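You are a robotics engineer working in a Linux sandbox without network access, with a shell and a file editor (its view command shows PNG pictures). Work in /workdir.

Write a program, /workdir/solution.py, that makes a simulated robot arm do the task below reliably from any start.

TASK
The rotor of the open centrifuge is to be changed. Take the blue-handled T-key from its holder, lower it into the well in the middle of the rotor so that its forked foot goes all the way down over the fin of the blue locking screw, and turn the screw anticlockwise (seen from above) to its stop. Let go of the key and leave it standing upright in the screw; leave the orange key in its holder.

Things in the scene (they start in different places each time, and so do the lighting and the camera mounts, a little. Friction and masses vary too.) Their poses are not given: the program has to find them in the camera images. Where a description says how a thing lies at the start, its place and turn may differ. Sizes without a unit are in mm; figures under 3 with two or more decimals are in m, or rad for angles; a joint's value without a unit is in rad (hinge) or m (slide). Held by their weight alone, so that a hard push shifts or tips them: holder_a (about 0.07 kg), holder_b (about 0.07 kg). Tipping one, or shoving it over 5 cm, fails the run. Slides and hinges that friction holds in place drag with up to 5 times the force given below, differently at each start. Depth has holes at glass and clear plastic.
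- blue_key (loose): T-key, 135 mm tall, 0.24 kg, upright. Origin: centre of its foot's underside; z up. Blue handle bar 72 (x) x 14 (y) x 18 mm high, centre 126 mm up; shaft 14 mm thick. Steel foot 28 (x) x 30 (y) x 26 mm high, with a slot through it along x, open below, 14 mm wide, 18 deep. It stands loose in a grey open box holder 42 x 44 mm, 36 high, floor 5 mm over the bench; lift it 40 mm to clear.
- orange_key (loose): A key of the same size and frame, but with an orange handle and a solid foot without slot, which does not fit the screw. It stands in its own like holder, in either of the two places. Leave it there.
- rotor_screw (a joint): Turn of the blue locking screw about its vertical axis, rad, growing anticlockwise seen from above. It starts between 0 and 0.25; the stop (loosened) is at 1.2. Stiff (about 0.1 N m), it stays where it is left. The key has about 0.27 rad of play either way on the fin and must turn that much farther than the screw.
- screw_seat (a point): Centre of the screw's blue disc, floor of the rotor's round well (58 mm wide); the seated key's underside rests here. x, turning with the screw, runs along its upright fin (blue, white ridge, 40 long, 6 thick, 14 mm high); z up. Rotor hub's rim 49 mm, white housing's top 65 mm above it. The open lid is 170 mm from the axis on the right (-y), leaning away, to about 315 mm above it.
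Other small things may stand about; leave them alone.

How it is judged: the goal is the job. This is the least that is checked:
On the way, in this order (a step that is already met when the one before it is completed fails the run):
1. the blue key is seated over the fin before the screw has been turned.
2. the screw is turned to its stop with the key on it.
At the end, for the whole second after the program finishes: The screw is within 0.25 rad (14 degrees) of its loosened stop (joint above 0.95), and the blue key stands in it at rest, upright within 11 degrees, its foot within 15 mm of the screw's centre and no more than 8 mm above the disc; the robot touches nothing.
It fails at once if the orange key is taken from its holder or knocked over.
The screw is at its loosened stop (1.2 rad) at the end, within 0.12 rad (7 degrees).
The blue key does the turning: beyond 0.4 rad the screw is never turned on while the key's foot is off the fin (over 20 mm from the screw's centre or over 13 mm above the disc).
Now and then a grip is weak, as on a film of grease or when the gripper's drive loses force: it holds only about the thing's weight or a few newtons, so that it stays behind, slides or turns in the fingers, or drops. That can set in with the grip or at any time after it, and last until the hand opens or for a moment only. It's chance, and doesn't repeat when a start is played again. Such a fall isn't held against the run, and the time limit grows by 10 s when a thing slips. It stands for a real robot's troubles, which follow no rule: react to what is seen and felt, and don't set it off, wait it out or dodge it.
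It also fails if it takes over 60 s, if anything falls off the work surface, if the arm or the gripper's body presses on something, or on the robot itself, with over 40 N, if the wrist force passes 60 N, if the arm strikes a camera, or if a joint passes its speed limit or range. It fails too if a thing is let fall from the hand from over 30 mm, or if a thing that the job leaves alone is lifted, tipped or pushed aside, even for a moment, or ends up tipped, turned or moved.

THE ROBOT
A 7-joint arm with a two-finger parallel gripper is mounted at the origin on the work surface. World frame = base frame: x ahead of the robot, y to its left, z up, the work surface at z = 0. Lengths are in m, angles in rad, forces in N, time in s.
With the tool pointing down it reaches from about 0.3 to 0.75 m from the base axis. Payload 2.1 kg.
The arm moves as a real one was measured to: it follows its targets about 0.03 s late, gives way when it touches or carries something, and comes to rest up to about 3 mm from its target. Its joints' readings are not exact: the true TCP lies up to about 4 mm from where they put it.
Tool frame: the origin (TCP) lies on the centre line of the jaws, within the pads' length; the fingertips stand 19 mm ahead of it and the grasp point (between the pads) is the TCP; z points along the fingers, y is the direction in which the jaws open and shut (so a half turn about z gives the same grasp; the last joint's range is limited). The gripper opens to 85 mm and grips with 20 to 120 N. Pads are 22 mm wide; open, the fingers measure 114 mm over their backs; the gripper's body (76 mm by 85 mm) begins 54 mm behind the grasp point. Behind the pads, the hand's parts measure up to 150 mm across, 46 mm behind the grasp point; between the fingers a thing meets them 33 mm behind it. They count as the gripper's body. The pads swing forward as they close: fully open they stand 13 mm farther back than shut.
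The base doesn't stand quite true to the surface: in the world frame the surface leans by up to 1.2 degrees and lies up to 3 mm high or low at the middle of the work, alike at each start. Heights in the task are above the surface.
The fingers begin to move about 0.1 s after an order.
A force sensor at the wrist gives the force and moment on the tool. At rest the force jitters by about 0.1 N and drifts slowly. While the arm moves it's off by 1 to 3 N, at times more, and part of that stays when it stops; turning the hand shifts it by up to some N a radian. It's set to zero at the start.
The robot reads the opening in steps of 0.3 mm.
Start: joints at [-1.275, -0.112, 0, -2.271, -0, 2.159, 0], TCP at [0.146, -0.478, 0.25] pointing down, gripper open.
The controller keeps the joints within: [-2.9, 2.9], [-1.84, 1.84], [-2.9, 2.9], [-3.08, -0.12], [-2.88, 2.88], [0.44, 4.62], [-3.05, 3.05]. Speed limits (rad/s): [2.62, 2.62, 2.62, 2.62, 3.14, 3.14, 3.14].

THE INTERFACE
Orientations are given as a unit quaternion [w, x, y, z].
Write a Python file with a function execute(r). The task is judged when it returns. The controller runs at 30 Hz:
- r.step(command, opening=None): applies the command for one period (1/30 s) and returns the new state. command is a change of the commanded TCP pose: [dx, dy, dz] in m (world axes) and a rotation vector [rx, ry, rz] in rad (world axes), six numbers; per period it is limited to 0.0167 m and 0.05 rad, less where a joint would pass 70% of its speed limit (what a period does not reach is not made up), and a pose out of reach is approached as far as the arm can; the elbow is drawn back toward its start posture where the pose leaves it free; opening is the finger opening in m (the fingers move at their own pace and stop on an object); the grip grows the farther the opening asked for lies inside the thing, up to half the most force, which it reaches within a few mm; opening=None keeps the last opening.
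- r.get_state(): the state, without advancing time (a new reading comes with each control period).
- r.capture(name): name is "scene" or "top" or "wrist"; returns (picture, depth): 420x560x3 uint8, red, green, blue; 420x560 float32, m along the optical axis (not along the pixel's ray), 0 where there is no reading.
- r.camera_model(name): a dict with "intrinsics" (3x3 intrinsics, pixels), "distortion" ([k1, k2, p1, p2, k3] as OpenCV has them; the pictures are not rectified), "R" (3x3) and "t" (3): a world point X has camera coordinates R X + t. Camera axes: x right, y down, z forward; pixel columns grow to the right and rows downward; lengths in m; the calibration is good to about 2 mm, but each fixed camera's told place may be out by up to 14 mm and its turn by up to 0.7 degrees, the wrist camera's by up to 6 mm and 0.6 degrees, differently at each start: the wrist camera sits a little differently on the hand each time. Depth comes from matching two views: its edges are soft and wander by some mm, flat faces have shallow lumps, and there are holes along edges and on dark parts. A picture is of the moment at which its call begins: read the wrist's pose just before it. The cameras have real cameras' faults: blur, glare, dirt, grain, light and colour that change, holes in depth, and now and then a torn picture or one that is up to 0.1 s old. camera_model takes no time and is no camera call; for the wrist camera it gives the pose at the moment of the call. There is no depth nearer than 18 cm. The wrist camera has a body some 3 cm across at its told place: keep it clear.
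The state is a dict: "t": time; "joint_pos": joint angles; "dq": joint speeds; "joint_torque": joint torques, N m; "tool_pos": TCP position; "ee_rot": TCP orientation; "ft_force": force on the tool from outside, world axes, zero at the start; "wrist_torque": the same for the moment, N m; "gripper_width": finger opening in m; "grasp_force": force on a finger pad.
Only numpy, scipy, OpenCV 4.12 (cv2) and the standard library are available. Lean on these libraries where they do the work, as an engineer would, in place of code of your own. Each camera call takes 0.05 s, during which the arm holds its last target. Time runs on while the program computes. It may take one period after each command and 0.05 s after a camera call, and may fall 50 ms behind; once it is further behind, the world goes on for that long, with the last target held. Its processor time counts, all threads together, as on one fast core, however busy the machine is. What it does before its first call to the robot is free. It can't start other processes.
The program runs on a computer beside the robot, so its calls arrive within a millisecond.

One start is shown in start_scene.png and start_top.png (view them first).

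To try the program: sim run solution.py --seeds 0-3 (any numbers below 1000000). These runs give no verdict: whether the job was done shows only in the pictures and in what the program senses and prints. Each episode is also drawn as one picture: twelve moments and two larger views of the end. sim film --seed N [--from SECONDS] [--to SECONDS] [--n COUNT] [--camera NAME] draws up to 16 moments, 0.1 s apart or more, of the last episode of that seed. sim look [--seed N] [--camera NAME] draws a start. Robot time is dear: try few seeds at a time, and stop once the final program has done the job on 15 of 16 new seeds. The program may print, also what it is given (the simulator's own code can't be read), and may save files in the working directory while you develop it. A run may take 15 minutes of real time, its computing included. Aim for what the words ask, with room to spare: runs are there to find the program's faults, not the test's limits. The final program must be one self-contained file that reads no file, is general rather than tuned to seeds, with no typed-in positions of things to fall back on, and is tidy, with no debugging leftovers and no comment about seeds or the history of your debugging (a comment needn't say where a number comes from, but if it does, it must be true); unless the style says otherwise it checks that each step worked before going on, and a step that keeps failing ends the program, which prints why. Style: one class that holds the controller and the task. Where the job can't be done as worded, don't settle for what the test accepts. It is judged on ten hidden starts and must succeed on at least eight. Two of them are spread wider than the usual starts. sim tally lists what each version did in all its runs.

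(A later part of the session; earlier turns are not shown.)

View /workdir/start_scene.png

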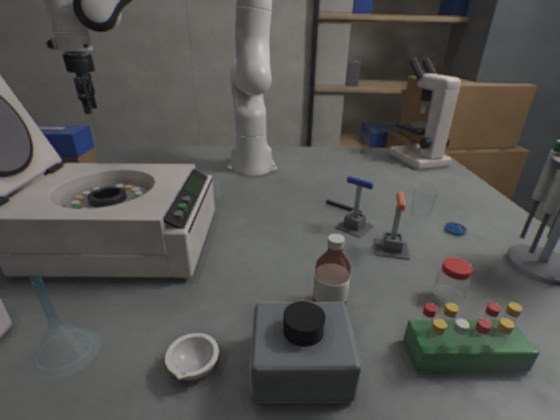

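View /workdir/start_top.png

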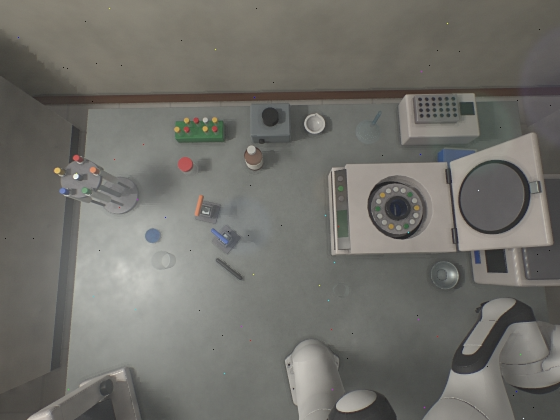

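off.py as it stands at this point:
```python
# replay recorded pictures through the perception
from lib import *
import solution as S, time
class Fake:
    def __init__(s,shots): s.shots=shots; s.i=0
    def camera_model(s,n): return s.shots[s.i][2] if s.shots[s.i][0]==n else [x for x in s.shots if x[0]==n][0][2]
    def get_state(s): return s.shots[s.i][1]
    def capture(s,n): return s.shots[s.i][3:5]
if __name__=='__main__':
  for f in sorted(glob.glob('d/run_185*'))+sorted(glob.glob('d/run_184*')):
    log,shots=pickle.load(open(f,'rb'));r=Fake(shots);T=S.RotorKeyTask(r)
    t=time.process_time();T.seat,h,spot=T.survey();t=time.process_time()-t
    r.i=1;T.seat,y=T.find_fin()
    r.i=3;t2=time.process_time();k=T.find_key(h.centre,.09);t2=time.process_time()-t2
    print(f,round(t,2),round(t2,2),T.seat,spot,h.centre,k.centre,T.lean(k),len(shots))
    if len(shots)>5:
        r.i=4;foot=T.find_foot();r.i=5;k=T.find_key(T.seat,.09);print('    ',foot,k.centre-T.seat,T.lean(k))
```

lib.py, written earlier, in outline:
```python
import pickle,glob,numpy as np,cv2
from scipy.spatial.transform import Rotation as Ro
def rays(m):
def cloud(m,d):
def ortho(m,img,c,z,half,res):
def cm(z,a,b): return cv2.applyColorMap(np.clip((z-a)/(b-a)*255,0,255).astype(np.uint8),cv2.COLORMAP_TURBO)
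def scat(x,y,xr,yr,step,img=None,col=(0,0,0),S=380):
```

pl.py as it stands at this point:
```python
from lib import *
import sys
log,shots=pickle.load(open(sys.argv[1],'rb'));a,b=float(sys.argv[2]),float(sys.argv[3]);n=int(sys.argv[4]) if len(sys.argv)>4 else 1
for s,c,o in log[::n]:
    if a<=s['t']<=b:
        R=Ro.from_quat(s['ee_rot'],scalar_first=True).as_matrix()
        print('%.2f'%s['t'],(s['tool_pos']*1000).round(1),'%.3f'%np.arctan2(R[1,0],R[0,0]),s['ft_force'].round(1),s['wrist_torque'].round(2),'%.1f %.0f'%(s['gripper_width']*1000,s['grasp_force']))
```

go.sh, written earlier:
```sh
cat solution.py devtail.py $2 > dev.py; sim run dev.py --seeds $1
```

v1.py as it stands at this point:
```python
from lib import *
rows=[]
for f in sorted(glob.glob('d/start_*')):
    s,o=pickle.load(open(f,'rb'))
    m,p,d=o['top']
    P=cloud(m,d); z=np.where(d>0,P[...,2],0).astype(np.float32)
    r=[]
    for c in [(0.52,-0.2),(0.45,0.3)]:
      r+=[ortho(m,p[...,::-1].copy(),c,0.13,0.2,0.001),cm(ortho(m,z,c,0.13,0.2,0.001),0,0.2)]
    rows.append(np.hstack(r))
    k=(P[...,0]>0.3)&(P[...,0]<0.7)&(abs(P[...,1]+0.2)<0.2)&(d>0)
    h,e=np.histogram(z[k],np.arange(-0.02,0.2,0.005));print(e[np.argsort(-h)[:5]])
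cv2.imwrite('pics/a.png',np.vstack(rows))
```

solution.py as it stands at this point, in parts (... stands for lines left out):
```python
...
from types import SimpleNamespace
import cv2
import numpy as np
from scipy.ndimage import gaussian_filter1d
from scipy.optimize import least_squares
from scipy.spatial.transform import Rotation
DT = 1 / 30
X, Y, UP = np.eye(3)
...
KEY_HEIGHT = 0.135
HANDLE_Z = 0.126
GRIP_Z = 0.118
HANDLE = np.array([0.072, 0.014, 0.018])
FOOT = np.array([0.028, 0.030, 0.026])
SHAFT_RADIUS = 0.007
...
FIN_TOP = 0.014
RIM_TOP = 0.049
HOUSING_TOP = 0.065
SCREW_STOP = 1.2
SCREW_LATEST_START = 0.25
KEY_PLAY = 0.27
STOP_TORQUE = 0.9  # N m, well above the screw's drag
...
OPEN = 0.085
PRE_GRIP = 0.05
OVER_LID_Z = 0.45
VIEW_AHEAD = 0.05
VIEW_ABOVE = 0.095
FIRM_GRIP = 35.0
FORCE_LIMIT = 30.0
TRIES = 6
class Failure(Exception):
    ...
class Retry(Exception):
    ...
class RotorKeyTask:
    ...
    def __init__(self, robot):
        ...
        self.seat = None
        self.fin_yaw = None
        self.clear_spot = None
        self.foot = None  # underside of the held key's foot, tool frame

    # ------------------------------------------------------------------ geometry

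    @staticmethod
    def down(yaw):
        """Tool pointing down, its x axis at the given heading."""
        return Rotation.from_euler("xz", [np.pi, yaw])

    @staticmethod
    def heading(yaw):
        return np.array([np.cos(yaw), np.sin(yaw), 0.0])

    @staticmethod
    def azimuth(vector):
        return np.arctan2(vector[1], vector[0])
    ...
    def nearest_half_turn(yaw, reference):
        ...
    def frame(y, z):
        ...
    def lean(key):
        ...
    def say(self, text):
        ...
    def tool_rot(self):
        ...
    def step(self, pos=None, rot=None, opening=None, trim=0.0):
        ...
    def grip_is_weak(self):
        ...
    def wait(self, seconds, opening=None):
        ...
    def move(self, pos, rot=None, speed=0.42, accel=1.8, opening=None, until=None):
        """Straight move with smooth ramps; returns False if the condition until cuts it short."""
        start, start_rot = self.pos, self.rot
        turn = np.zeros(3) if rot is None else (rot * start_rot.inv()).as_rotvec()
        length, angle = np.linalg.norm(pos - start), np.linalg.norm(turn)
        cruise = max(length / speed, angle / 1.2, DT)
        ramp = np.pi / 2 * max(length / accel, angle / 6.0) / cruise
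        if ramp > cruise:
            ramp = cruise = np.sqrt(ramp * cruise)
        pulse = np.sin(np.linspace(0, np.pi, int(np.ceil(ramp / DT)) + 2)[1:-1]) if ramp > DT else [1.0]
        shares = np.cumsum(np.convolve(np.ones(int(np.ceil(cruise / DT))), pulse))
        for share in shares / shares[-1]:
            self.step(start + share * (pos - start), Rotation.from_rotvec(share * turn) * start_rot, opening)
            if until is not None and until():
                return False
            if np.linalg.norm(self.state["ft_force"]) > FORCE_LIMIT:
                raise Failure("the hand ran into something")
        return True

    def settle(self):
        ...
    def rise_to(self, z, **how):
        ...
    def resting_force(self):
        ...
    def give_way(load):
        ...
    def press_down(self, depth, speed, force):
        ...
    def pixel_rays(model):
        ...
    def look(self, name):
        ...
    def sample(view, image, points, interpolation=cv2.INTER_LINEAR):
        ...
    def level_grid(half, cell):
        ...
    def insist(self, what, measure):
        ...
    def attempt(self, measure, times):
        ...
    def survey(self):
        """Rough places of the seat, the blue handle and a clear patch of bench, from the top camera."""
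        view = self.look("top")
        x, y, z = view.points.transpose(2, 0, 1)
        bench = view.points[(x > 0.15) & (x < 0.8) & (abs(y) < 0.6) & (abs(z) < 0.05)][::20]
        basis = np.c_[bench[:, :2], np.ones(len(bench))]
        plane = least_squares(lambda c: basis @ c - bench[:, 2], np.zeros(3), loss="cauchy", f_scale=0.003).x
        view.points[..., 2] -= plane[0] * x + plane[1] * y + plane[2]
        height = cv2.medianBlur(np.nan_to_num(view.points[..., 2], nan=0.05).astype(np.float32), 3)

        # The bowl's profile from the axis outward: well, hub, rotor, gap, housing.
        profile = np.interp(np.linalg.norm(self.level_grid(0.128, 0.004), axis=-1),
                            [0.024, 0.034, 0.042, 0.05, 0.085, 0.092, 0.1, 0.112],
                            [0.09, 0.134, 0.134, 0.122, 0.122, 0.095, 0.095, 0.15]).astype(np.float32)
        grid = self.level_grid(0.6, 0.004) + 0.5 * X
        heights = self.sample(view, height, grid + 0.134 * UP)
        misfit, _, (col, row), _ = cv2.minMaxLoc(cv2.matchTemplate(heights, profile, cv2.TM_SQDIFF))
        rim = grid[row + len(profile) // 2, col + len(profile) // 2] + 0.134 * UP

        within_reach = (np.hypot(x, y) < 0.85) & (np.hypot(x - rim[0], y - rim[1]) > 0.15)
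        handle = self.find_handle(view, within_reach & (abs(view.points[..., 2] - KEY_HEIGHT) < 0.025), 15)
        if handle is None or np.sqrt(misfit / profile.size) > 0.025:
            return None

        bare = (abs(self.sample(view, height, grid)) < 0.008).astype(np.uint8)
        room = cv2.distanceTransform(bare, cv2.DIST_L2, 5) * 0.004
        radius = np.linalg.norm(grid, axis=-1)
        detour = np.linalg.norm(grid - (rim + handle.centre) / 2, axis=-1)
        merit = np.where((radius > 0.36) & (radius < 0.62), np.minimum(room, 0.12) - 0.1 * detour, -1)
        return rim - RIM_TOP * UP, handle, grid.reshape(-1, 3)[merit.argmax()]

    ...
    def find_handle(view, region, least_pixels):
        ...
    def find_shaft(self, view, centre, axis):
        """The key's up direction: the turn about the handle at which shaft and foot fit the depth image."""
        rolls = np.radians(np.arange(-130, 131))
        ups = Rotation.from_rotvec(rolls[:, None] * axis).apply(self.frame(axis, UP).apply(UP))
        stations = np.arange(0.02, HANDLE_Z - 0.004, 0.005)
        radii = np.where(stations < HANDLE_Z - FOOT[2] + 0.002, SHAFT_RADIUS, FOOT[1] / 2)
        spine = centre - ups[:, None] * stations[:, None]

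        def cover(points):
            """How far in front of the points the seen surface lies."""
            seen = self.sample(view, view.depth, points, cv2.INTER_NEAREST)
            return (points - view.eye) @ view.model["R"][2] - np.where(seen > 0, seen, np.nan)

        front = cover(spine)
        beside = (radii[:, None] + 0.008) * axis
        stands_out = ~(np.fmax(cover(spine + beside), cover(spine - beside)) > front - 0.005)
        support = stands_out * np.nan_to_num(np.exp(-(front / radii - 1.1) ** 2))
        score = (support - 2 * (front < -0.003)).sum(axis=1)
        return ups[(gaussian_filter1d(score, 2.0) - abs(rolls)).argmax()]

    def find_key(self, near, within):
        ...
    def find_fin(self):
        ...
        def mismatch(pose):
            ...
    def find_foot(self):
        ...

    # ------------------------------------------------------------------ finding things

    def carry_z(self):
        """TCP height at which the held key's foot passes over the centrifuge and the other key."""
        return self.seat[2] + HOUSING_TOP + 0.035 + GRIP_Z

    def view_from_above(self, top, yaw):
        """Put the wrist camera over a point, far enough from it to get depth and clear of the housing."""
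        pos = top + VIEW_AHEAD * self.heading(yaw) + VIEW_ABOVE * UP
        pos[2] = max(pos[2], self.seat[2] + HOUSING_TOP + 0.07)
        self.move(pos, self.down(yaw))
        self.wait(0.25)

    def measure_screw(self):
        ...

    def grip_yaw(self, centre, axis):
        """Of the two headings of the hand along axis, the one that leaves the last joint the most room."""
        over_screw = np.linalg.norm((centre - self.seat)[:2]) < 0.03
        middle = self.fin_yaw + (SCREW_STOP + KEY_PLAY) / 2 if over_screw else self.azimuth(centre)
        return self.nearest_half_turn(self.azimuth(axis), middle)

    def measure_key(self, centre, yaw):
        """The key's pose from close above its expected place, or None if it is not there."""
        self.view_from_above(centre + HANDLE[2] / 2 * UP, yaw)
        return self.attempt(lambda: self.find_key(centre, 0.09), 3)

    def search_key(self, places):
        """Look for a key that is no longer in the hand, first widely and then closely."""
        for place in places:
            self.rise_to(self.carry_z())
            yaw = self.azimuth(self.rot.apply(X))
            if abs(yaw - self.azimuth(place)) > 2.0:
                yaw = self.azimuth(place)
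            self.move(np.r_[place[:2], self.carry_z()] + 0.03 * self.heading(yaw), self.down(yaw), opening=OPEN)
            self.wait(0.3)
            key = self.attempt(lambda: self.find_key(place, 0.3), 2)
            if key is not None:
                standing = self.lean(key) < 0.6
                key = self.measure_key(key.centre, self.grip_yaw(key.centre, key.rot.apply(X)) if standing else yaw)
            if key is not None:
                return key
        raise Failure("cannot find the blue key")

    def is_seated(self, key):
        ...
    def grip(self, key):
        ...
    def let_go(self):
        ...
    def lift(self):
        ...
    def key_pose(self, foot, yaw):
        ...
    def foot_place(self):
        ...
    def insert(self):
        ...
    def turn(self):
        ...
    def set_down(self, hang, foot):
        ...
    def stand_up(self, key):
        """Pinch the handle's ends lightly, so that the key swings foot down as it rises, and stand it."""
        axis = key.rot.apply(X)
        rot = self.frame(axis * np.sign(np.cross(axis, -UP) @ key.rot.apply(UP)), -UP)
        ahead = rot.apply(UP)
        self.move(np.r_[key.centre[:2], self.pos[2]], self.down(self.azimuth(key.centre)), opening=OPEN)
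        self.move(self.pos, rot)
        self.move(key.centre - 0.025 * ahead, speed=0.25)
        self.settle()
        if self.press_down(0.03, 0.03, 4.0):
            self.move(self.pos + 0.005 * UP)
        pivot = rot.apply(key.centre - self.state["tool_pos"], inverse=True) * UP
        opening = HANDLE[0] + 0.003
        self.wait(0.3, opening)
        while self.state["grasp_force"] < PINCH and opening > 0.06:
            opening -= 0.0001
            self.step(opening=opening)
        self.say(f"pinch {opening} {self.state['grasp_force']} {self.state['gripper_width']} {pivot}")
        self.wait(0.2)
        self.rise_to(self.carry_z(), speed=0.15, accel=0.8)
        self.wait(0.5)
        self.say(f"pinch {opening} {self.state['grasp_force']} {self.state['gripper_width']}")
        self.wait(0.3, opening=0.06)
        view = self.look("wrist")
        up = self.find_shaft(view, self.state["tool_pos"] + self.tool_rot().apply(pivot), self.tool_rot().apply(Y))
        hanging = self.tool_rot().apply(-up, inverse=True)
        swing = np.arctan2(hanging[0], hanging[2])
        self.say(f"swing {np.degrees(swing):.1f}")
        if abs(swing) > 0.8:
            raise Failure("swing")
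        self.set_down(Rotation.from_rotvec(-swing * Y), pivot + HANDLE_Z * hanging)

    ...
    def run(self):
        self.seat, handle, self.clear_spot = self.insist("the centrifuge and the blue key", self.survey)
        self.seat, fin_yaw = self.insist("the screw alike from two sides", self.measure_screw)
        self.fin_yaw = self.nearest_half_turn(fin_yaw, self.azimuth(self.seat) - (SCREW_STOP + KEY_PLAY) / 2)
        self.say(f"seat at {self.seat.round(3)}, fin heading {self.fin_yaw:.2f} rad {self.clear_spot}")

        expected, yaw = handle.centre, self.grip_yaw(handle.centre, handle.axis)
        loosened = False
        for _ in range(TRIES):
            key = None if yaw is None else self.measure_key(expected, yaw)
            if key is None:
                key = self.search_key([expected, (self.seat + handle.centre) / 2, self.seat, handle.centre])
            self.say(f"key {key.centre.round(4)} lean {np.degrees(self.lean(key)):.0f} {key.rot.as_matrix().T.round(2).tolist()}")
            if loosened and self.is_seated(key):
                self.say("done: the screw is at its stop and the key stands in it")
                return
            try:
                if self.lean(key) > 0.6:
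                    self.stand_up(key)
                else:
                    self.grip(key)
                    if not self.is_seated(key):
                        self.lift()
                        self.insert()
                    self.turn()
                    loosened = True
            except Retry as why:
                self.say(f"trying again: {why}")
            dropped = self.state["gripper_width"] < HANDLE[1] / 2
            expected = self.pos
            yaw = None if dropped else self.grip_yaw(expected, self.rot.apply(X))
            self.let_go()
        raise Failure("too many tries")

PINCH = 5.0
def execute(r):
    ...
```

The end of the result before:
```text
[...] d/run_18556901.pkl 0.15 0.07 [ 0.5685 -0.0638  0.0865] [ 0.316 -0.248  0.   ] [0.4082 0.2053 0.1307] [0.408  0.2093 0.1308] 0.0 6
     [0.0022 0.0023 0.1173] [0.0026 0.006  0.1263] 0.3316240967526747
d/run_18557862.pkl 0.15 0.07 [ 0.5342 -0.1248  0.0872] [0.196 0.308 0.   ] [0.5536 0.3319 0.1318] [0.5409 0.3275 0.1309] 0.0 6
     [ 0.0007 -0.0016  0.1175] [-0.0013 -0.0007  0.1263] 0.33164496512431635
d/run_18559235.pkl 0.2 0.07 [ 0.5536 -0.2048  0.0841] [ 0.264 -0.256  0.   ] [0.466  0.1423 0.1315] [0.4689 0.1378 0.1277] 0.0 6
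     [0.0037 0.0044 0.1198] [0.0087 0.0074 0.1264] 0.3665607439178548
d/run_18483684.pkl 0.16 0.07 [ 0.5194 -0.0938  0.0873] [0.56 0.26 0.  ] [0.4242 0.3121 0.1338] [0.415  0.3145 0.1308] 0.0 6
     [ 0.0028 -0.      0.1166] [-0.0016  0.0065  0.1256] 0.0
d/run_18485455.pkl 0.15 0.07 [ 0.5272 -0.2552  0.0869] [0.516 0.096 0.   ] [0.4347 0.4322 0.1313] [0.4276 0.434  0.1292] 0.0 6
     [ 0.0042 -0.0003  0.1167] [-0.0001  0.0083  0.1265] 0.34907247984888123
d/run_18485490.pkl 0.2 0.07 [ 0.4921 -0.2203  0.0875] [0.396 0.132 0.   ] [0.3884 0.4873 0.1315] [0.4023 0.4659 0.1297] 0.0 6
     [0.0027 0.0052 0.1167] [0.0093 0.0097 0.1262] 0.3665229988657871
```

```bash
cd /workdir; cat > t1.py <<'E'
from off import *
import sys
og=S.gaussian_filter1d
def g(s,w):
    print(s[130-30:130+31:3].round(1), s.max().round(1), s.argmax()-130); return og(s,w)
S.gaussian_filter1d=g
for f in sorted(glob.glob('d/run_185*'))[1:6]:
    log,shots=pickle.load(open(f,'rb'));r=Fake(shots);T=S.RotorKeyTask(r)
    T.seat,h,spot=T.survey();r.i=1;T.seat,y=T.find_fin()
    r.i=3;k=T.find_key(h.centre,.09);r.i=5;k=T.find_key(T.seat,.09)
E
python3 t1.py
```

```text
[-42.  -40.  -38.  -38.  -36.  -32.  -18.    2.9   0.    0.    0.    0.    0.    0.    0.    0.   -2.  -10.  -16.  -20.  -24. ] 2.9 -9
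[-26.  -25.9 -18.3 -13.5 -12.  -18.  -18.  -14.   -8.5   0.    0.    0.    0.    0.    0.    0.    0.    2.3  -2.6  -7.7 -20. ] 3.2 -4
[-38.  -40.  -40.  -36.  -36.  -30.  -20.   -6.4   0.    0.    0.    0.    0.    0.    0.    0.    0.   -4.  -12.  -16.  -20. ] 1.0 -7
[-26.  -23.7 -12.3 -15.6 -18.  -24.  -28.  -22.    0.3   0.    0.    0.    0.    0.    0.    0.    0.    2.4  -5.4 -15.9 -18. ] 2.4 21
[-40.  -38.  -38.  -36.  -36.  -30.  -17.2 -14.1   1.2   0.    0.    0.    0.    0.    0.    0.    0.   -2.  -10.  -16.  -20. ] 3.3 -5
[-28.  -21.4 -13.5  -9.5 -14.  -22.  -30.  -24.   -0.6   0.    0.    0.    0.    0.    0.    0.    0.    2.4  -5.  -13.8 -20. ] 2.4 21
[-40.  -40.  -38.  -36.  -33.1 -30.  -16.9  -8.2   0.6   0.    0.    0.    0.    0.    0.    0.    0.   -2.  -10.  -16.  -20. ] 3.7 -7
[-30.  -23.9 -17.4 -11.2 -20.  -19.8 -28.  -24.   -7.6   0.    0.    0.    0.    0.    0.    0.    0.    2.4  -0.5 -13.7 -16. ] 2.9 -4
[-42.  -40.  -40.  -34.  -32.  -28.  -17.5  -7.2   0.    0.    0.    0.    0.    0.    0.    0.    0.   -4.  -12.  -18.  -20. ] 3.5 -7
[-18.  -13.8  -2.2   2.1   0.    0.    0.    0.    0.    0.    0.    0.    4.5 -22.  -32.  -22.  -18.  -13.6 -17.6 -21.5 -30. ] 4.5 6
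```

```bash
cd /workdir; cat > ed.py <<'E'
import re
s=open('solution.py').read()
def rep(a,b):
    global s
    assert s.count(a)==1,(s.count(a),a)
    s=s.replace(a,b)
def save(): open('solution.py','w').write(s)
E
cat > e1.py <<'E'
from ed import *
rep('''        return ups[(gaussian_filter1d(score, 2.0) - abs(rolls)).argmax()]
''','''        score = gaussian_filter1d(score, 1.5)
        if score.max() > 6:
            return ups[score.argmax()]
        # The shaft is hidden behind the handle: upright, unless the camera sees through that place.
        return ups[abs(rolls).argmin() if score[abs(rolls).argmin()] > -6 else (ups @ (view.eye - centre)).argmax()]
''')
rep('''merit = np.where((radius > 0.36) & (radius < 0.62), np.minimum(room, 0.12) - 0.1 * detour, -1)''',
'''handy = (radius > 0.36) & (radius < 0.62) & (grid[..., 1] > rim[1])
        merit = np.where(handy, np.minimum(room, 0.12) - 0.1 * detour, -1)''')
rep('''        start, start_rot = self.pos, self.rot
''','''        if rot is not None:
            swing = self.twist(pos, rot) - self.twist(self.pos, self.rot)
            if abs(swing) > 2.4:  # the shorter way round could lead past the last joint's limit
                self.move(self.pos, Rotation.from_rotvec(UP * swing / 2) * self.rot)
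        start, start_rot = self.pos, self.rot
''')
rep('''    @staticmethod
    def lean(key):''','''    def twist(self, pos, rot):
        """The hand's heading against the arm's, which is about what the last joint has to turn."""
        return (self.azimuth(rot.apply(X)) - self.azimuth(pos) + np.pi) % (2 * np.pi) - np.pi

    @staticmethod
    def lean(key):''')
rep('''    def view_from_above(self, top, yaw):''','''    def view_from_above(self, top, yaw, ahead=VIEW_AHEAD):''')
rep("top + VIEW_AHEAD * self.heading(yaw)","top + ahead * self.heading(yaw)")
rep('''    def measure_key(self, centre, yaw):''','''    def across_yaw(self, key):
        """The hand's heading across the handle, the camera on the foot's side if the last joint allows."""
        across = np.cross(key.rot.apply(X), UP)
        yaw = self.azimuth(across if across @ key.rot.apply(UP) > 0 else -across)
        if self.lean(key) < FALLEN or abs(self.twist(key.centre, self.down(yaw))) > 2.7:
            yaw = self.nearest_half_turn(yaw, self.azimuth(key.centre))
        return yaw

    def measure_key(self, centre, yaw, ahead=VIEW_AHEAD):''')
rep("self.view_from_above(centre + HANDLE[2] / 2 * UP, yaw)","self.view_from_above(centre + HANDLE[2] / 2 * UP, yaw, ahead)")
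rep('''first widely and then closely."""''','''widely at first, then across its handle."""''')
rep('''            if abs(yaw - self.azimuth(place)) > 2.0:
                yaw = self.azimuth(place)
''','')
rep('''                standing = self.lean(key) < 0.6
                key = self.measure_key(key.centre, self.grip_yaw(key.centre, key.rot.apply(X)) if standing else yaw)
''','''                self.move(np.r_[key.centre[:2], self.pos[2]], self.down(self.across_yaw(key)))
                key = self.measure_key(key.centre, self.across_yaw(key), ahead=0.0)
''')
rep('''        axis = key.rot.apply(X)
        rot = self.frame(axis * np.sign(np.cross(axis, -UP) @ key.rot.apply(UP)), -UP)
        ahead = rot.apply(UP)
        self.move(np.r_[key.centre[:2], self.pos[2]], self.down(self.azimuth(key.centre)), opening=OPEN)
        self.move(self.pos, rot)
''','''        axis = key.rot.apply(X)
        rot = self.frame(axis * np.sign(axis @ self.rot.apply(Y)), -UP)
        ahead = rot.apply(UP)
''')
rep("self.move(key.centre - 0.025 * ahead, speed=0.25)","self.move(key.centre - 0.025 * ahead, rot, speed=0.3)")
rep("if self.lean(key) > 0.6:","if self.lean(key) > FALLEN:")
rep("TRIES = 6","FALLEN = 0.6  # rad of lean beyond which the key is not gripped along its shaft\nTRIES = 6")
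rep('''            if key is None:
                key = self.search_key(''','''            if key is not None and stood is None:
                stood = key.centre
            if key is None or not (self.is_seated(key) or np.linalg.norm(key.centre - stood) < 0.008):
                key = self.search_key(''')
rep("        loosened = False\n","        stood, loosened = None, False\n")
rep("""                    self.stand_up(key)
""","""                    self.stand_up(key)
                    stood = self.clear_spot + (self.pos[2] + 0.0) * UP
""")
save()
E
python3 e1.py; python3 off.py | head -30; (cat drop.py; echo "DROP_AT=lambda s:1.55") > d1.py; sh go.sh 0-2 d1.py
```

```text
d/run_18528262.pkl 0.42 0.04 [ 0.5529 -0.1884  0.0808] [0.508 0.172 0.   ] [0.424  0.3021 0.1314] [0.4299 0.2984 0.1238] 0.0 4
d/run_18535850.pkl 0.37 0.04 [ 0.5773 -0.2362  0.0897] [0.528 0.088 0.   ] [0.4384 0.2112 0.1298] [0.439  0.2202 0.1326] 0.0 6
     [-0.0004  0.0009  0.1169] [0.0009 0.0015 0.1259] 0.0
d/run_18536327.pkl 0.3 0.04 [ 0.5123 -0.0926  0.0905] [0.468 0.396 0.   ] [0.4712 0.2436 0.13  ] [0.4758 0.2462 0.1344] 0.0 6
     [ 0.     -0.0009  0.1167] [-0.0022  0.0023  0.1257] 0.0
d/run_18537801.pkl 0.28 0.04 [ 0.5683 -0.0204  0.0825] [0.196 0.304 0.   ] [0.3454 0.3264 0.1328] [0.3406 0.3295 0.1267] 0.0 6
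     [-0.0033 -0.0007  0.1172] [-0.0005 -0.0041  0.1258] 0.0
d/run_18551562.pkl 0.26 0.04 [ 0.6011 -0.2277  0.0878] [0.384 0.068 0.   ] [0.5164 0.4584 0.1291] [0.5217 0.4617 0.1301] 0.0 6
     [0.0013 0.0025 0.1176] [0.0037 0.0036 0.1257] 0.0
d/run_18556901.pkl 0.23 0.09 [ 0.5685 -0.0638  0.0865] [0.2   0.304 0.   ] [0.4082 0.2053 0.1307] [0.408  0.2093 0.1308] 0.0 6
     [0.0022 0.0023 0.1173] [0.0005 0.006  0.1257] 0.0
d/run_18557862.pkl 0.2 0.08 [ 0.5342 -0.1248  0.0872] [0.196 0.308 0.   ] [0.5536 0.3319 0.1318] [0.5409 0.3275 0.1309] 0.0 6
     [ 0.0007 -0.0016  0.1175] [-0.0034 -0.0007  0.1258] 0.0
d/run_18559235.pkl 0.2 0.08 [ 0.5536 -0.2048  0.0841] [0.328 0.152 0.   ] [0.466  0.1423 0.1315] [0.4689 0.1378 0.1277] 0.0 6
     [0.0037 0.0044 0.1198] [0.0066 0.0081 0.1258] 0.0
d/run_18483684.pkl 0.18 0.08 [ 0.5194 -0.0938  0.0873] [0.56 0.26 0.  ] [0.4242 0.3121 0.1338] [0.415  0.3145 0.1308] 0.0 6
     [ 0.0028 -0.      0.1166] [-0.0016  0.0065  0.1256] 0.0
d/run_18485455.pkl 0.23 0.07 [ 0.5272 -0.2552  0.0869] [0.516 0.096 0.   ] [0.4347 0.4322 0.1313] [0.4276 0.434  0.1292] 0.0 6
     [ 0.0042 -0.0003  0.1167] [-0.0022  0.0091  0.1259] 0.0
d/run_18485490.pkl 0.19 0.08 [ 0.4921 -0.2203  0.0875] [0.396 0.132 0.   ] [0.3884 0.4873 0.1315] [0.4023 0.4659 0.1297] 0.0 6
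     [0.0027 0.0052 0.1167] [0.0071 0.0096 0.1256] 0.0
seed 0: ran (42.12 s, 0.13 s of it while the program computed)
  peaks (forces smoothed over 0.04 s; joint_speed as a share of its limit): {'wrist_N': 10.27, 'joint_speed': 0.82}
  printed:
    [  5.7 s] seat at [ 0.516 -0.092  0.087], fin heading -0.05 rad [0.56 0.26 0.  ]
    [  7.3 s] key [0.413  0.3101 0.1308] lean 0 [[-0.88, -0.47, -0.0], [0.47, -0.88, 0.0], [0.0, -0.0, 1.0]]
    DROP 11.4667 [0.43533352 0.22757679 0.30418452]
    [ 11.8 s] trying again: the key has left the fingers
    [ 15.7 s] key [0.4965 0.0189 0.1585] lean 89 [[-0.97, -0.25, 0.01], [-0.0, -0.02, -1.0], [0.25, -0.97, 0.02]]
    [ 19.6 s] pinch 0.0714999999999999 6.09431728720665 0.07191 [-0.          0.         -0.00065385]
    [ 21.5 s] pinch 0.0714999999999999 11.545892357826233 0.07162800000000001
    [ 21.8 s] swing -32.8
    [ 27.3 s] key [0.5592 0.2618 0.1266] lean 0 [[-0.43, 0.9, 0.0], [-0.9, -0.43, 0.0], [0.0, 0.0, 1.0]]
    [ 36.1 s] foot 0.5 mm above the disc [0.00233081 0.001012   0.11816146]
    [ 39.2 s] stop met after 1.35 rad, with 0.94 N m
    [ 40.8 s] key [ 0.517  -0.0899  0.213 ] lean 0 [[-0.38, -0.93, -0.0], [0.93, -0.38, 0.0], [0.0, -0.0, 1.0]]
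    [ 40.8 s] done: the screw is at its stop and the key stands in it
    d/run_18979053.pkl
seed 1: stopped at 17.62 s: the arm or the gripper's body pressed on something with over 40 N (gripper body on centrifuge_c17) (17.62 s, 0.12 s of it while the program computed)
  peaks (forces smoothed over 0.04 s; joint_speed as a share of its limit): {'wrist_N': 40.69, 'joint_speed': 0.43}
  printed:
    [  5.5 s] seat at [ 0.493 -0.215  0.087], fin heading 0.29 rad [0.396 0.132 0.   ]
    [  7.8 s] key [0.3981 0.4687 0.1296] lean 0 [[-0.93, -0.36, -0.0], [0.36, -0.93, 0.0], [0.0, -0.0, 1.0]]
    DROP 12.1167 [0.42310351 0.30100779 0.30516606]
    [ 12.5 s] trying again: the key has left the fingers
    [ 17.0 s] key [0.4354 0.0187 0.008 ] lean 95 [[-0.99, 0.15, -0.0], [0.01, 0.09, -1.0], [-0.15, -0.98, -0.09]]
    d/run_18959226.pkl
seed 2: ran (45.86 s, 0.14 s of it while the program computed)
  peaks (forces smoothed over 0.04 s; joint_speed as a share of its limit): {'wrist_N': 10.57, 'joint_speed': 0.42}
  printed:
    [  5.6 s] seat at [ 0.523 -0.253  0.087], fin heading -0.07 rad [0.508 0.096 0.   ]
    [  7.9 s] key [0.4217 0.4332 0.129 ] lean 0 [[-1.0, 0.09, 0.0], [-0.09, -1.0, 0.0], [0.0, 0.0, 1.0]]
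    DROP 12.1417 [0.44789218 0.26485201 0.30442523]
    [ 12.5 s] trying again: the key has left the fingers
    [ 16.5 s] key [0.4755 0.0062 0.0078] lean 95 [[-1.0, -0.06, -0.0], [-0.0, 0.09, -1.0], [0.06, -0.99, -0.09]]
    [ 20.5 s] pinch 0.07129999999999989 6.337347775697708 0.07162800000000001 [0.         0.         0.00897499]
    [ 23.3 s] pinch 0.07129999999999989 7.363632023334503 0.071346
    [ 23.6 s] swing 6.4
    [ 30.8 s] key [0.5024 0.0955 0.1255] lean 0 [[-0.17, 0.99, 0.0], [-0.99, -0.17, 0.0], [0.0, 0.0, 1.0]]
    [ 39.6 s] foot 0.4 mm above the disc [-4.68093491e-06  9.52000372e-04  1.17325244e-01]
    [ 42.9 s] stop met after 1.41 rad, with 0.95 N m
    [ 44.5 s] key [ 0.5235 -0.2509  0.2128] lean 0 [[-0.35, -0.94, -0.0], [0.94, -0.35, 0.0], [0.0, -0.0, 1.0]]
    [ 44.5 s] done: the screw is at its stop and the key stands in it
    d/run_18983382.pkl
seed 0 drawn, picture: /workdir/pics/film_21_0.png
seed 1 drawn, picture: /workdir/pics/film_21_1.png
seed 2 drawn, picture: /workdir/pics/film_21_2.png
3 run
```

View /workdir/pics/film_21_0.png

```bash
cd /workdir; cat > sh.py <<'E'
from lib import *
import sys
ims=[]
for a in sys.argv[1:]:
    f,idx=a.split(':');log,shots=pickle.load(open('d/run_%s.pkl'%f,'rb'))
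    for i in idx.split(','):
        im=shots[int(i)][3][...,::-1].copy();cv2.putText(im,'%s %s t=%.1f'%(f,i,shots[int(i)][1]['t']),(5,15),0,.5,(0,0,255));ims.append(im)
while len(ims)%3: ims.append(ims[0]*0)
cv2.imwrite('pics/a.png',np.vstack([np.hstack(ims[i:i+3]) for i in range(0,len(ims),3)]))
E
python3 sh.py 18979053:4,5,6 18959226:4,5,5 18983382:4,5,6; python3 pl.py d/run_18959226.pkl 16.9 18; python3 pl.py d/run_18983382.pkl 16.5 29 5;  python3 - <<'E'
import pickle,numpy as np
log,_=pickle.load(open('/workdir/d/run_18979053.pkl','rb'))
dq=np.array([s['dq'] for s,_,_ in log]);i=np.unravel_index(abs(dq).argmax(),dq.shape);print(i,log[i[0]][0]['t'],dq[i[0]],log[i[0]][0]['joint_pos'])
E
```

View /workdir/pics/a.png

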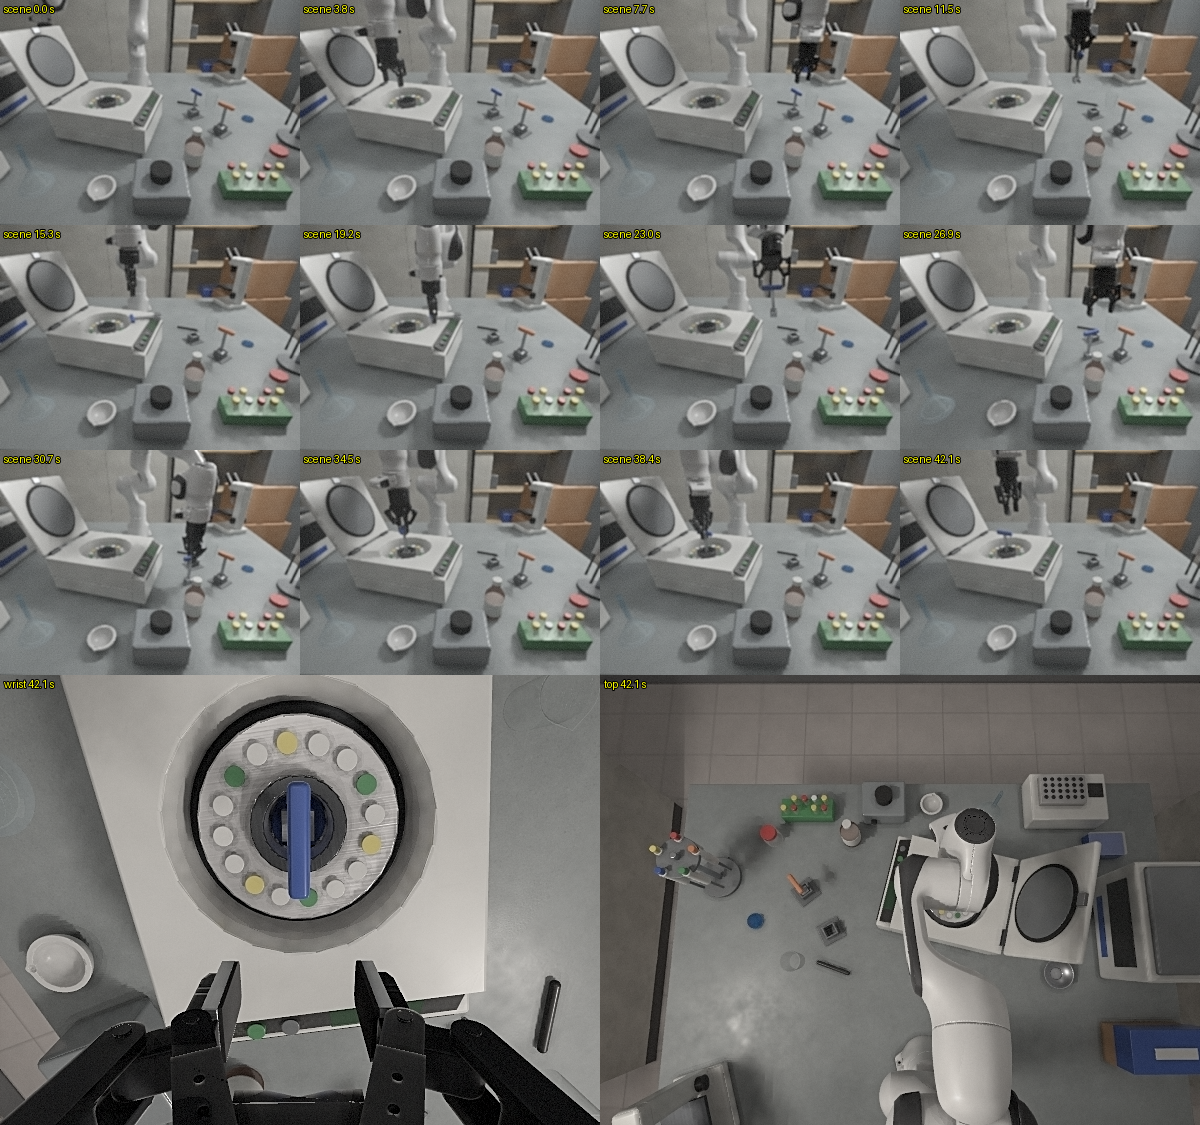

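```text
16.90 [435.8  21.3 223.7] -1.722 [-0.  -0.   0.3] [-0.    0.   -0.01] 84.9 0
16.93 [435.6  21.3 223.5] -1.722 [ 0. -0.  0.] [-0.01 -0.01 -0.  ] 84.9 0
16.97 [435.4  21.3 223.2] -1.722 [-0.3 -0.2  0.1] [ 0.   -0.   -0.01] 84.9 0
17.05 [435.2  21.3 222.9] -1.722 [-0.2 -0.1  0.1] [-0.02 -0.01  0.  ] 84.9 0
17.08 [435.1  21.3 222.7] -1.722 [-0.2 -0.2  0.5] [-0.02 -0.01  0.  ] 84.9 0
17.12 [434.9  21.3 221.9] -1.722 [-0.1 -0.1  1.4] [-0.02 -0.    0.  ] 84.9 0
17.15 [434.7  21.3 220. ] -1.722 [0.1 0.3 2.2] [-0.   -0.01  0.  ] 84.9 0
17.18 [434.5  21.3 216.5] -1.722 [-0.1  0.3  2.9] [-0.02  0.01 -0.  ] 84.9 0
17.22 [434.1  21.2 210.8] -1.722 [-0.2  0.   2.9] [-0.02 -0.   -0.  ] 84.9 0
17.25 [433.8  21.2 202.8] -1.722 [-0.4 -0.1  2.7] [-0.02  0.    0.  ] 84.9 0
17.28 [433.4  21.2 192.7] -1.722 [ 0.1 -0.6  2.1] [-0.01  0.01 -0.  ] 84.9 0
17.32 [433.   21.2 181. ] -1.722 [ 0.  -0.6  0.6] [-0.01  0.02  0.  ] 84.9 0
17.35 [432.8  21.1 168.6] -1.722 [-0.5 -0.5 -0.7] [-0.01  0.    0.01] 84.9 0
17.38 [432.7  21.1 156.2] -1.723 [-0.8 -0.5 -1.8] [-0.01  0.01 -0.01] 84.9 0
17.42 [432.7  21.  144.4] -1.723 [-0.6 -0.5 -1.6] [-0.01 -0.   -0.  ] 84.9 0
17.45 [432.9  20.9 133.6] -1.723 [-0.4  0.  -0.3] [-0.01 -0.    0.  ] 84.9 0
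17.48 [433.2  20.9 123.6] -1.723 [ 0.3 -0.1 -1.1] [-0.02 -0.01 -0.  ] 84.9 0
17.52 [433.5  20.8 114.3] -1.723 [ 0.3  0.2 -0.4] [-0.02 -0.01 -0.01] 84.9 0
17.55 [433.6  20.8 105.4] -1.723 [ 0.2  0.4 -0.6] [-0.01 -0.02 -0.01] 84.9 0
17.58 [433.6  20.7  96.6] -1.724 [-0.2  0.1  0.5] [-0.01 -0.02  0.  ] 84.9 0
16.64 [473.5   9.1 219.6] -1.509 [ 0.1 -0.2  2.3] [-0.   -0.01  0.  ] 84.9 0
16.81 [472.1   8.7 180.6] -1.511 [-0.4 -0.6  1.7] [0.01 0.01 0.01] 84.9 0
16.98 [472.8   8.  122.7] -1.512 [ 0.1 -0.3 -0.8] [ 0. -0. -0.] 84.9 0
17.14 [473.1   7.6  77.6] -1.514 [-0.4  0.2  0.7] [-0.    0.01 -0.  ] 84.9 0
17.31 [472.7   7.1  32.8] -1.515 [-0.2  0.  -2.5] [ 0.02  0.01 -0.  ] 84.9 0
17.48 [476.4   7.1  30. ] -1.516 [ 0.3 -0.6 -0.6] [-0.01 -0.05  0.  ] 84.9 0
17.64 [475.    6.6  35.4] -1.515 [ 0.1 -0.2  0.9] [-0.   -0.05 -0.  ] 84.9 0
17.81 [474.8   5.8  31.1] -1.515 [-0.  -0.1 -0.4] [-0.02 -0.01  0.  ] 84.9 0
17.98 [476.2   6.6  32.3] -1.515 [-0.  -0.   0.2] [ 0.02 -0.03  0.  ] 84.9 0
18.14 [475.8   6.1  32.6] -1.516 [ 0.  -0.1  0.3] [-0.    0.   -0.01] 84.9 0
18.31 [474.5   6.4  28.3] -1.515 [0.2 0.2 0.4] [-0.01 -0.01 -0.  ] 84.9 0
18.48 [474.5   6.2  22.2] -1.516 [ 0.1  0.1 -0.1] [-0.01 -0.    0.  ] 84.9 0
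18.64 [474.7   6.3  17.9] -1.516 [0.1 0.1 0.3] [-0.01 -0.01  0.  ] 84.9 0
18.81 [475.6   6.3  15. ] -1.516 [-0.1 -0.1 -0.2] [-0.    0.03  0.  ] 84.9 0
18.98 [476.4   6.4  18.4] -1.516 [ 0.1  0.2 -0.5] [-0.   -0.02 -0.01] 84.9 0
19.14 [476.4   6.6  22.1] -1.516 [ 0.2 -0.2 -0.1] [ 0.   -0.02  0.  ] 75.3 0
19.31 [475.3   6.5  21.2] -1.516 [ 0.1 -0.1  0. ] [-0.   -0.02  0.  ] 75.0 0
19.48 [475.3   6.6  21.3] -1.516 [ 0.1 -0.1  0. ] [-0.   -0.01 -0.  ] 74.7 0
19.64 [475.3   6.6  21.3] -1.516 [ 0.  -0.  -0.1] [-0.01 -0.01 -0.  ] 74.2 0
19.81 [475.3   6.7  21.3] -1.516 [-0.   0.  -0.1] [-0.01 -0.01  0.01] 73.6 0
19.98 [475.3   6.7  21.2] -1.516 [ 0.1 -0.2  0. ] [-0.01 -0.01  0.  ] 73.0 0
20.14 [475.3   6.6  21.2] -1.516 [ 0.1 -0.  -0. ] [ 0.01 -0.01 -0.  ] 72.5 0
20.31 [475.3   6.6  21.2] -1.516 [ 0.  -0.1 -0. ] [-0.01 -0.01 -0.01] 72.2 0
20.48 [475.4   6.6  21.3] -1.516 [-1.  -0.1  2.7] [0.   0.29 0.02] 71.6 6
20.64 [475.4   6.6  21.4] -1.515 [-1.1 -0.1  3.1] [-0.02  0.33  0.02] 71.6 11
20.81 [475.7   6.7  21.9] -1.515 [-0.7  0.1 -2. ] [0.02 0.11 0.04] 71.3 11
20.98 [477.4   6.8  36.7] -1.515 [ 0.6 -0.2 -3.3] [-0.06 -0.01  0.01] 71.3 11
21.14 [477.2   7.   67.5] -1.515 [-0.3 -0.3 -1.5] [-0.04 -0.02 -0.01] 71.3 11
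21.31 [476.4   7.1  90. ] -1.515 [-0.1  0.9 -2.5] [-0.01 -0.01 -0.01] 71.3 10
21.48 [476.3   7.2 115. ] -1.515 [ 0.1  0.  -2.3] [ 0.03 -0.01  0.01] 71.3 9
21.64 [476.    7.3 140.2] -1.515 [-0.6  0.3 -3.3] [0.03 0.01 0.01] 71.3 8
21.81 [476.3   6.7 164.3] -1.515 [ 0.2 -1.  -3.5] [-0.04 -0.03  0.01] 71.3 7
21.98 [476.    7.2 189.8] -1.515 [ 0.1 -0.5 -2.7] [ 0.09 -0.   -0.01] 71.3 7
22.14 [476.1   7.1 214.4] -1.515 [-0.2 -0.6 -2.3] [-0.06 -0.01 -0.  ] 71.3 7
22.31 [476.1   7.  239.3] -1.515 [ 0.1  0.  -3. ] [ 0.06 -0.01 -0.  ] 71.3 7
22.48 [476.1   7.3 264.3] -1.515 [-0.   0.  -2.9] [ 0.02 -0.01 -0.  ] 71.3 7
22.64 [476.2   7.  288.9] -1.515 [ 0.3 -0.6 -2. ] [-0.03  0.   -0.01] 71.3 7
22.81 [475.7   7.2 305.2] -1.515 [-0.1  0.  -1.3] [0.07 0.01 0.  ] 71.3 7
22.98 [474.5   7.2 303.8] -1.515 [-0.3 -0.3 -3.2] [-0.03  0.04  0.  ] 71.3 7
23.14 [474.9   7.1 303.6] -1.515 [-0.1 -0.1 -2.5] [ 0.01 -0.01 -0.  ] 71.3 7
23.31 [474.9   7.2 303.6] -1.515 [-0.1  0.  -2.7] [ 0.03 -0.01  0.01] 71.3 7
23.48 [474.9   7.1 303.6] -1.515 [ 0.  -0.3 -3.2] [-0.04 -0.05  0.  ] 68.2 58
23.64 [474.9   7.1 303.6] -1.515 [-0.1 -0.1 -2.8] [ 0.04 -0.01  0.  ] 66.6 67
23.86 [475.    8.2 303.6] -1.480 [-0.1 -0.8 -2.5] [-0.05  0.04  0.01] 66.6 67
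24.02 [477.7  16.1 303.2] -1.320 [-0.6 -1.  -3.1] [-0.04  0.01  0.  ] 66.6 67
24.19 [482.4  27.6 302.9] -1.122 [ 0.4 -0.6 -2.3] [ 0.06 -0.04  0.01] 66.6 67
24.36 [486.   37.3 303.1] -0.924 [-0.6 -0.4 -2.9] [-0.02 -0.04  0.01] 66.6 67
24.52 [490.  48. 303.] -0.726 [-0.1 -0.9 -2.7] [ 0.02 -0.08  0.01] 66.6 67
24.69 [493.9  58.2 302.9] -0.529 [-0.3 -0.7 -3.3] [ 0.02 -0.08  0.  ] 66.6 67
24.86 [497.9  68.9 303.1] -0.331 [-0.1 -0.1 -2.8] [ 0.01 -0.11  0.  ] 66.6 67
25.02 [501.8  79.8 303. ] -0.133 [-0.1  0.6 -3.2] [ 0.03 -0.12  0.  ] 66.6 67
25.19 [505.8  90.1 303. ] 0.062 [ 0.6  0.3 -3.2] [ 0.06 -0.14 -0.01] 66.6 67
25.36 [508.8  97.1 303. ] 0.175 [-0.2  0.6 -2.9] [ 0.15 -0.16 -0.01] 66.6 67
25.52 [509.1  97.1 302.8] 0.185 [-0.1  0.1 -1.8] [ 0.06 -0.16  0.  ] 66.6 67
25.69 [507.8  96.8 286.6] 0.185 [-0.2  0.2  1.1] [ 0.03 -0.09 -0.01] 66.6 67
25.86 [507.8  96.8 240.9] 0.185 [-0.1 -0.3 -3.7] [ 0.06 -0.16  0.01] 66.6 67
26.02 [508.   96.8 201.7] 0.185 [-0.5  0.2 -2.1] [ 0.05 -0.16 -0.  ] 66.6 67
26.19 [507.4  96.7 164.7] 0.185 [-0.6  0.1 -4.2] [ 0.05 -0.14  0.  ] 66.6 67
26.36 [508.7  96.9 147.1] 0.185 [ 0.1  0.3 -4.5] [ 0.08 -0.2  -0.  ] 66.6 67
26.52 [509.5  97.  152.4] 0.185 [-0.   0.1 -1.9] [ 0.06 -0.15  0.  ] 66.6 67
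26.69 [508.2  96.8 151. ] 0.185 [-0.1  0.1 -2.4] [ 0.04 -0.12  0.01] 66.6 67
26.86 [508.3  96.8 145. ] 0.185 [-0.2  0.1 -2.7] [ 0.04 -0.14 -0.  ] 66.6 67
27.02 [509.2  97.  142. ] 0.185 [ 0.2  0.2 -2.1] [ 0.05 -0.17 -0.  ] 66.6 68
27.19 [509.2  97.  142.1] 0.185 [-0.   0.1 -0.1] [ 0.04 -0.06  0.  ] 79.0 0
27.36 [509.5  97.  142.4] 0.185 [-0.1  0.3 -0. ] [ 0.03 -0.08 -0.  ] 84.9 0
27.52 [509.6  97.1 142.6] 0.185 [-0.3  0.  -0.9] [ 0.04 -0.06  0.  ] 84.9 0
27.69 [513.5  97.8 163.8] 0.185 [-0.1  0.1 -2.2] [ 0.06 -0.09 -0.01] 84.9 0
27.86 [514.6  98.  197.2] 0.185 [-0.4  0.2  3.8] [ 0.02 -0.03  0.  ] 84.9 0
28.02 [523.   99.5 195.3] 0.185 [-1.1 -0.2 -4.3] [0.05 0.04 0.  ] 84.9 0
28.19 [552.5 105.  237.1] 0.185 [0.8 0.3 2.2] [ 0.03 -0.09 -0.01] 84.9 0
28.36 [558.1 106.1 251.7] 0.185 [-0.   0.1  1.5] [ 0.01  0.08 -0.  ] 84.9 0
28.52 [558.3 106.1 244.9] 0.185 [ 0.1  0.2 -0.4] [ 0.01  0.07 -0.  ] 84.9 0
28.74 [559.  106.3 247.7] 0.185 [ 0.1  0.4 -1.2] [0.02 0.08 0.  ] 84.9 0
28.91 [560.5 106.5 276.1] 0.185 [-0.1  0.7 -1.8] [0.04 0.05 0.  ] 84.9 0
(np.int64(783), np.int64(5)) 26.6167 [ 1.16604002e-04  1.67643027e-01  9.29004073e-03  1.62041071e+00
  1.83605446e-02 -2.57617358e+00 -1.41516102e-02] [ 0.42720164  0.13097885  0.00672738 -2.28305976 -0.00992392  2.78163784
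  0.00731228]
```

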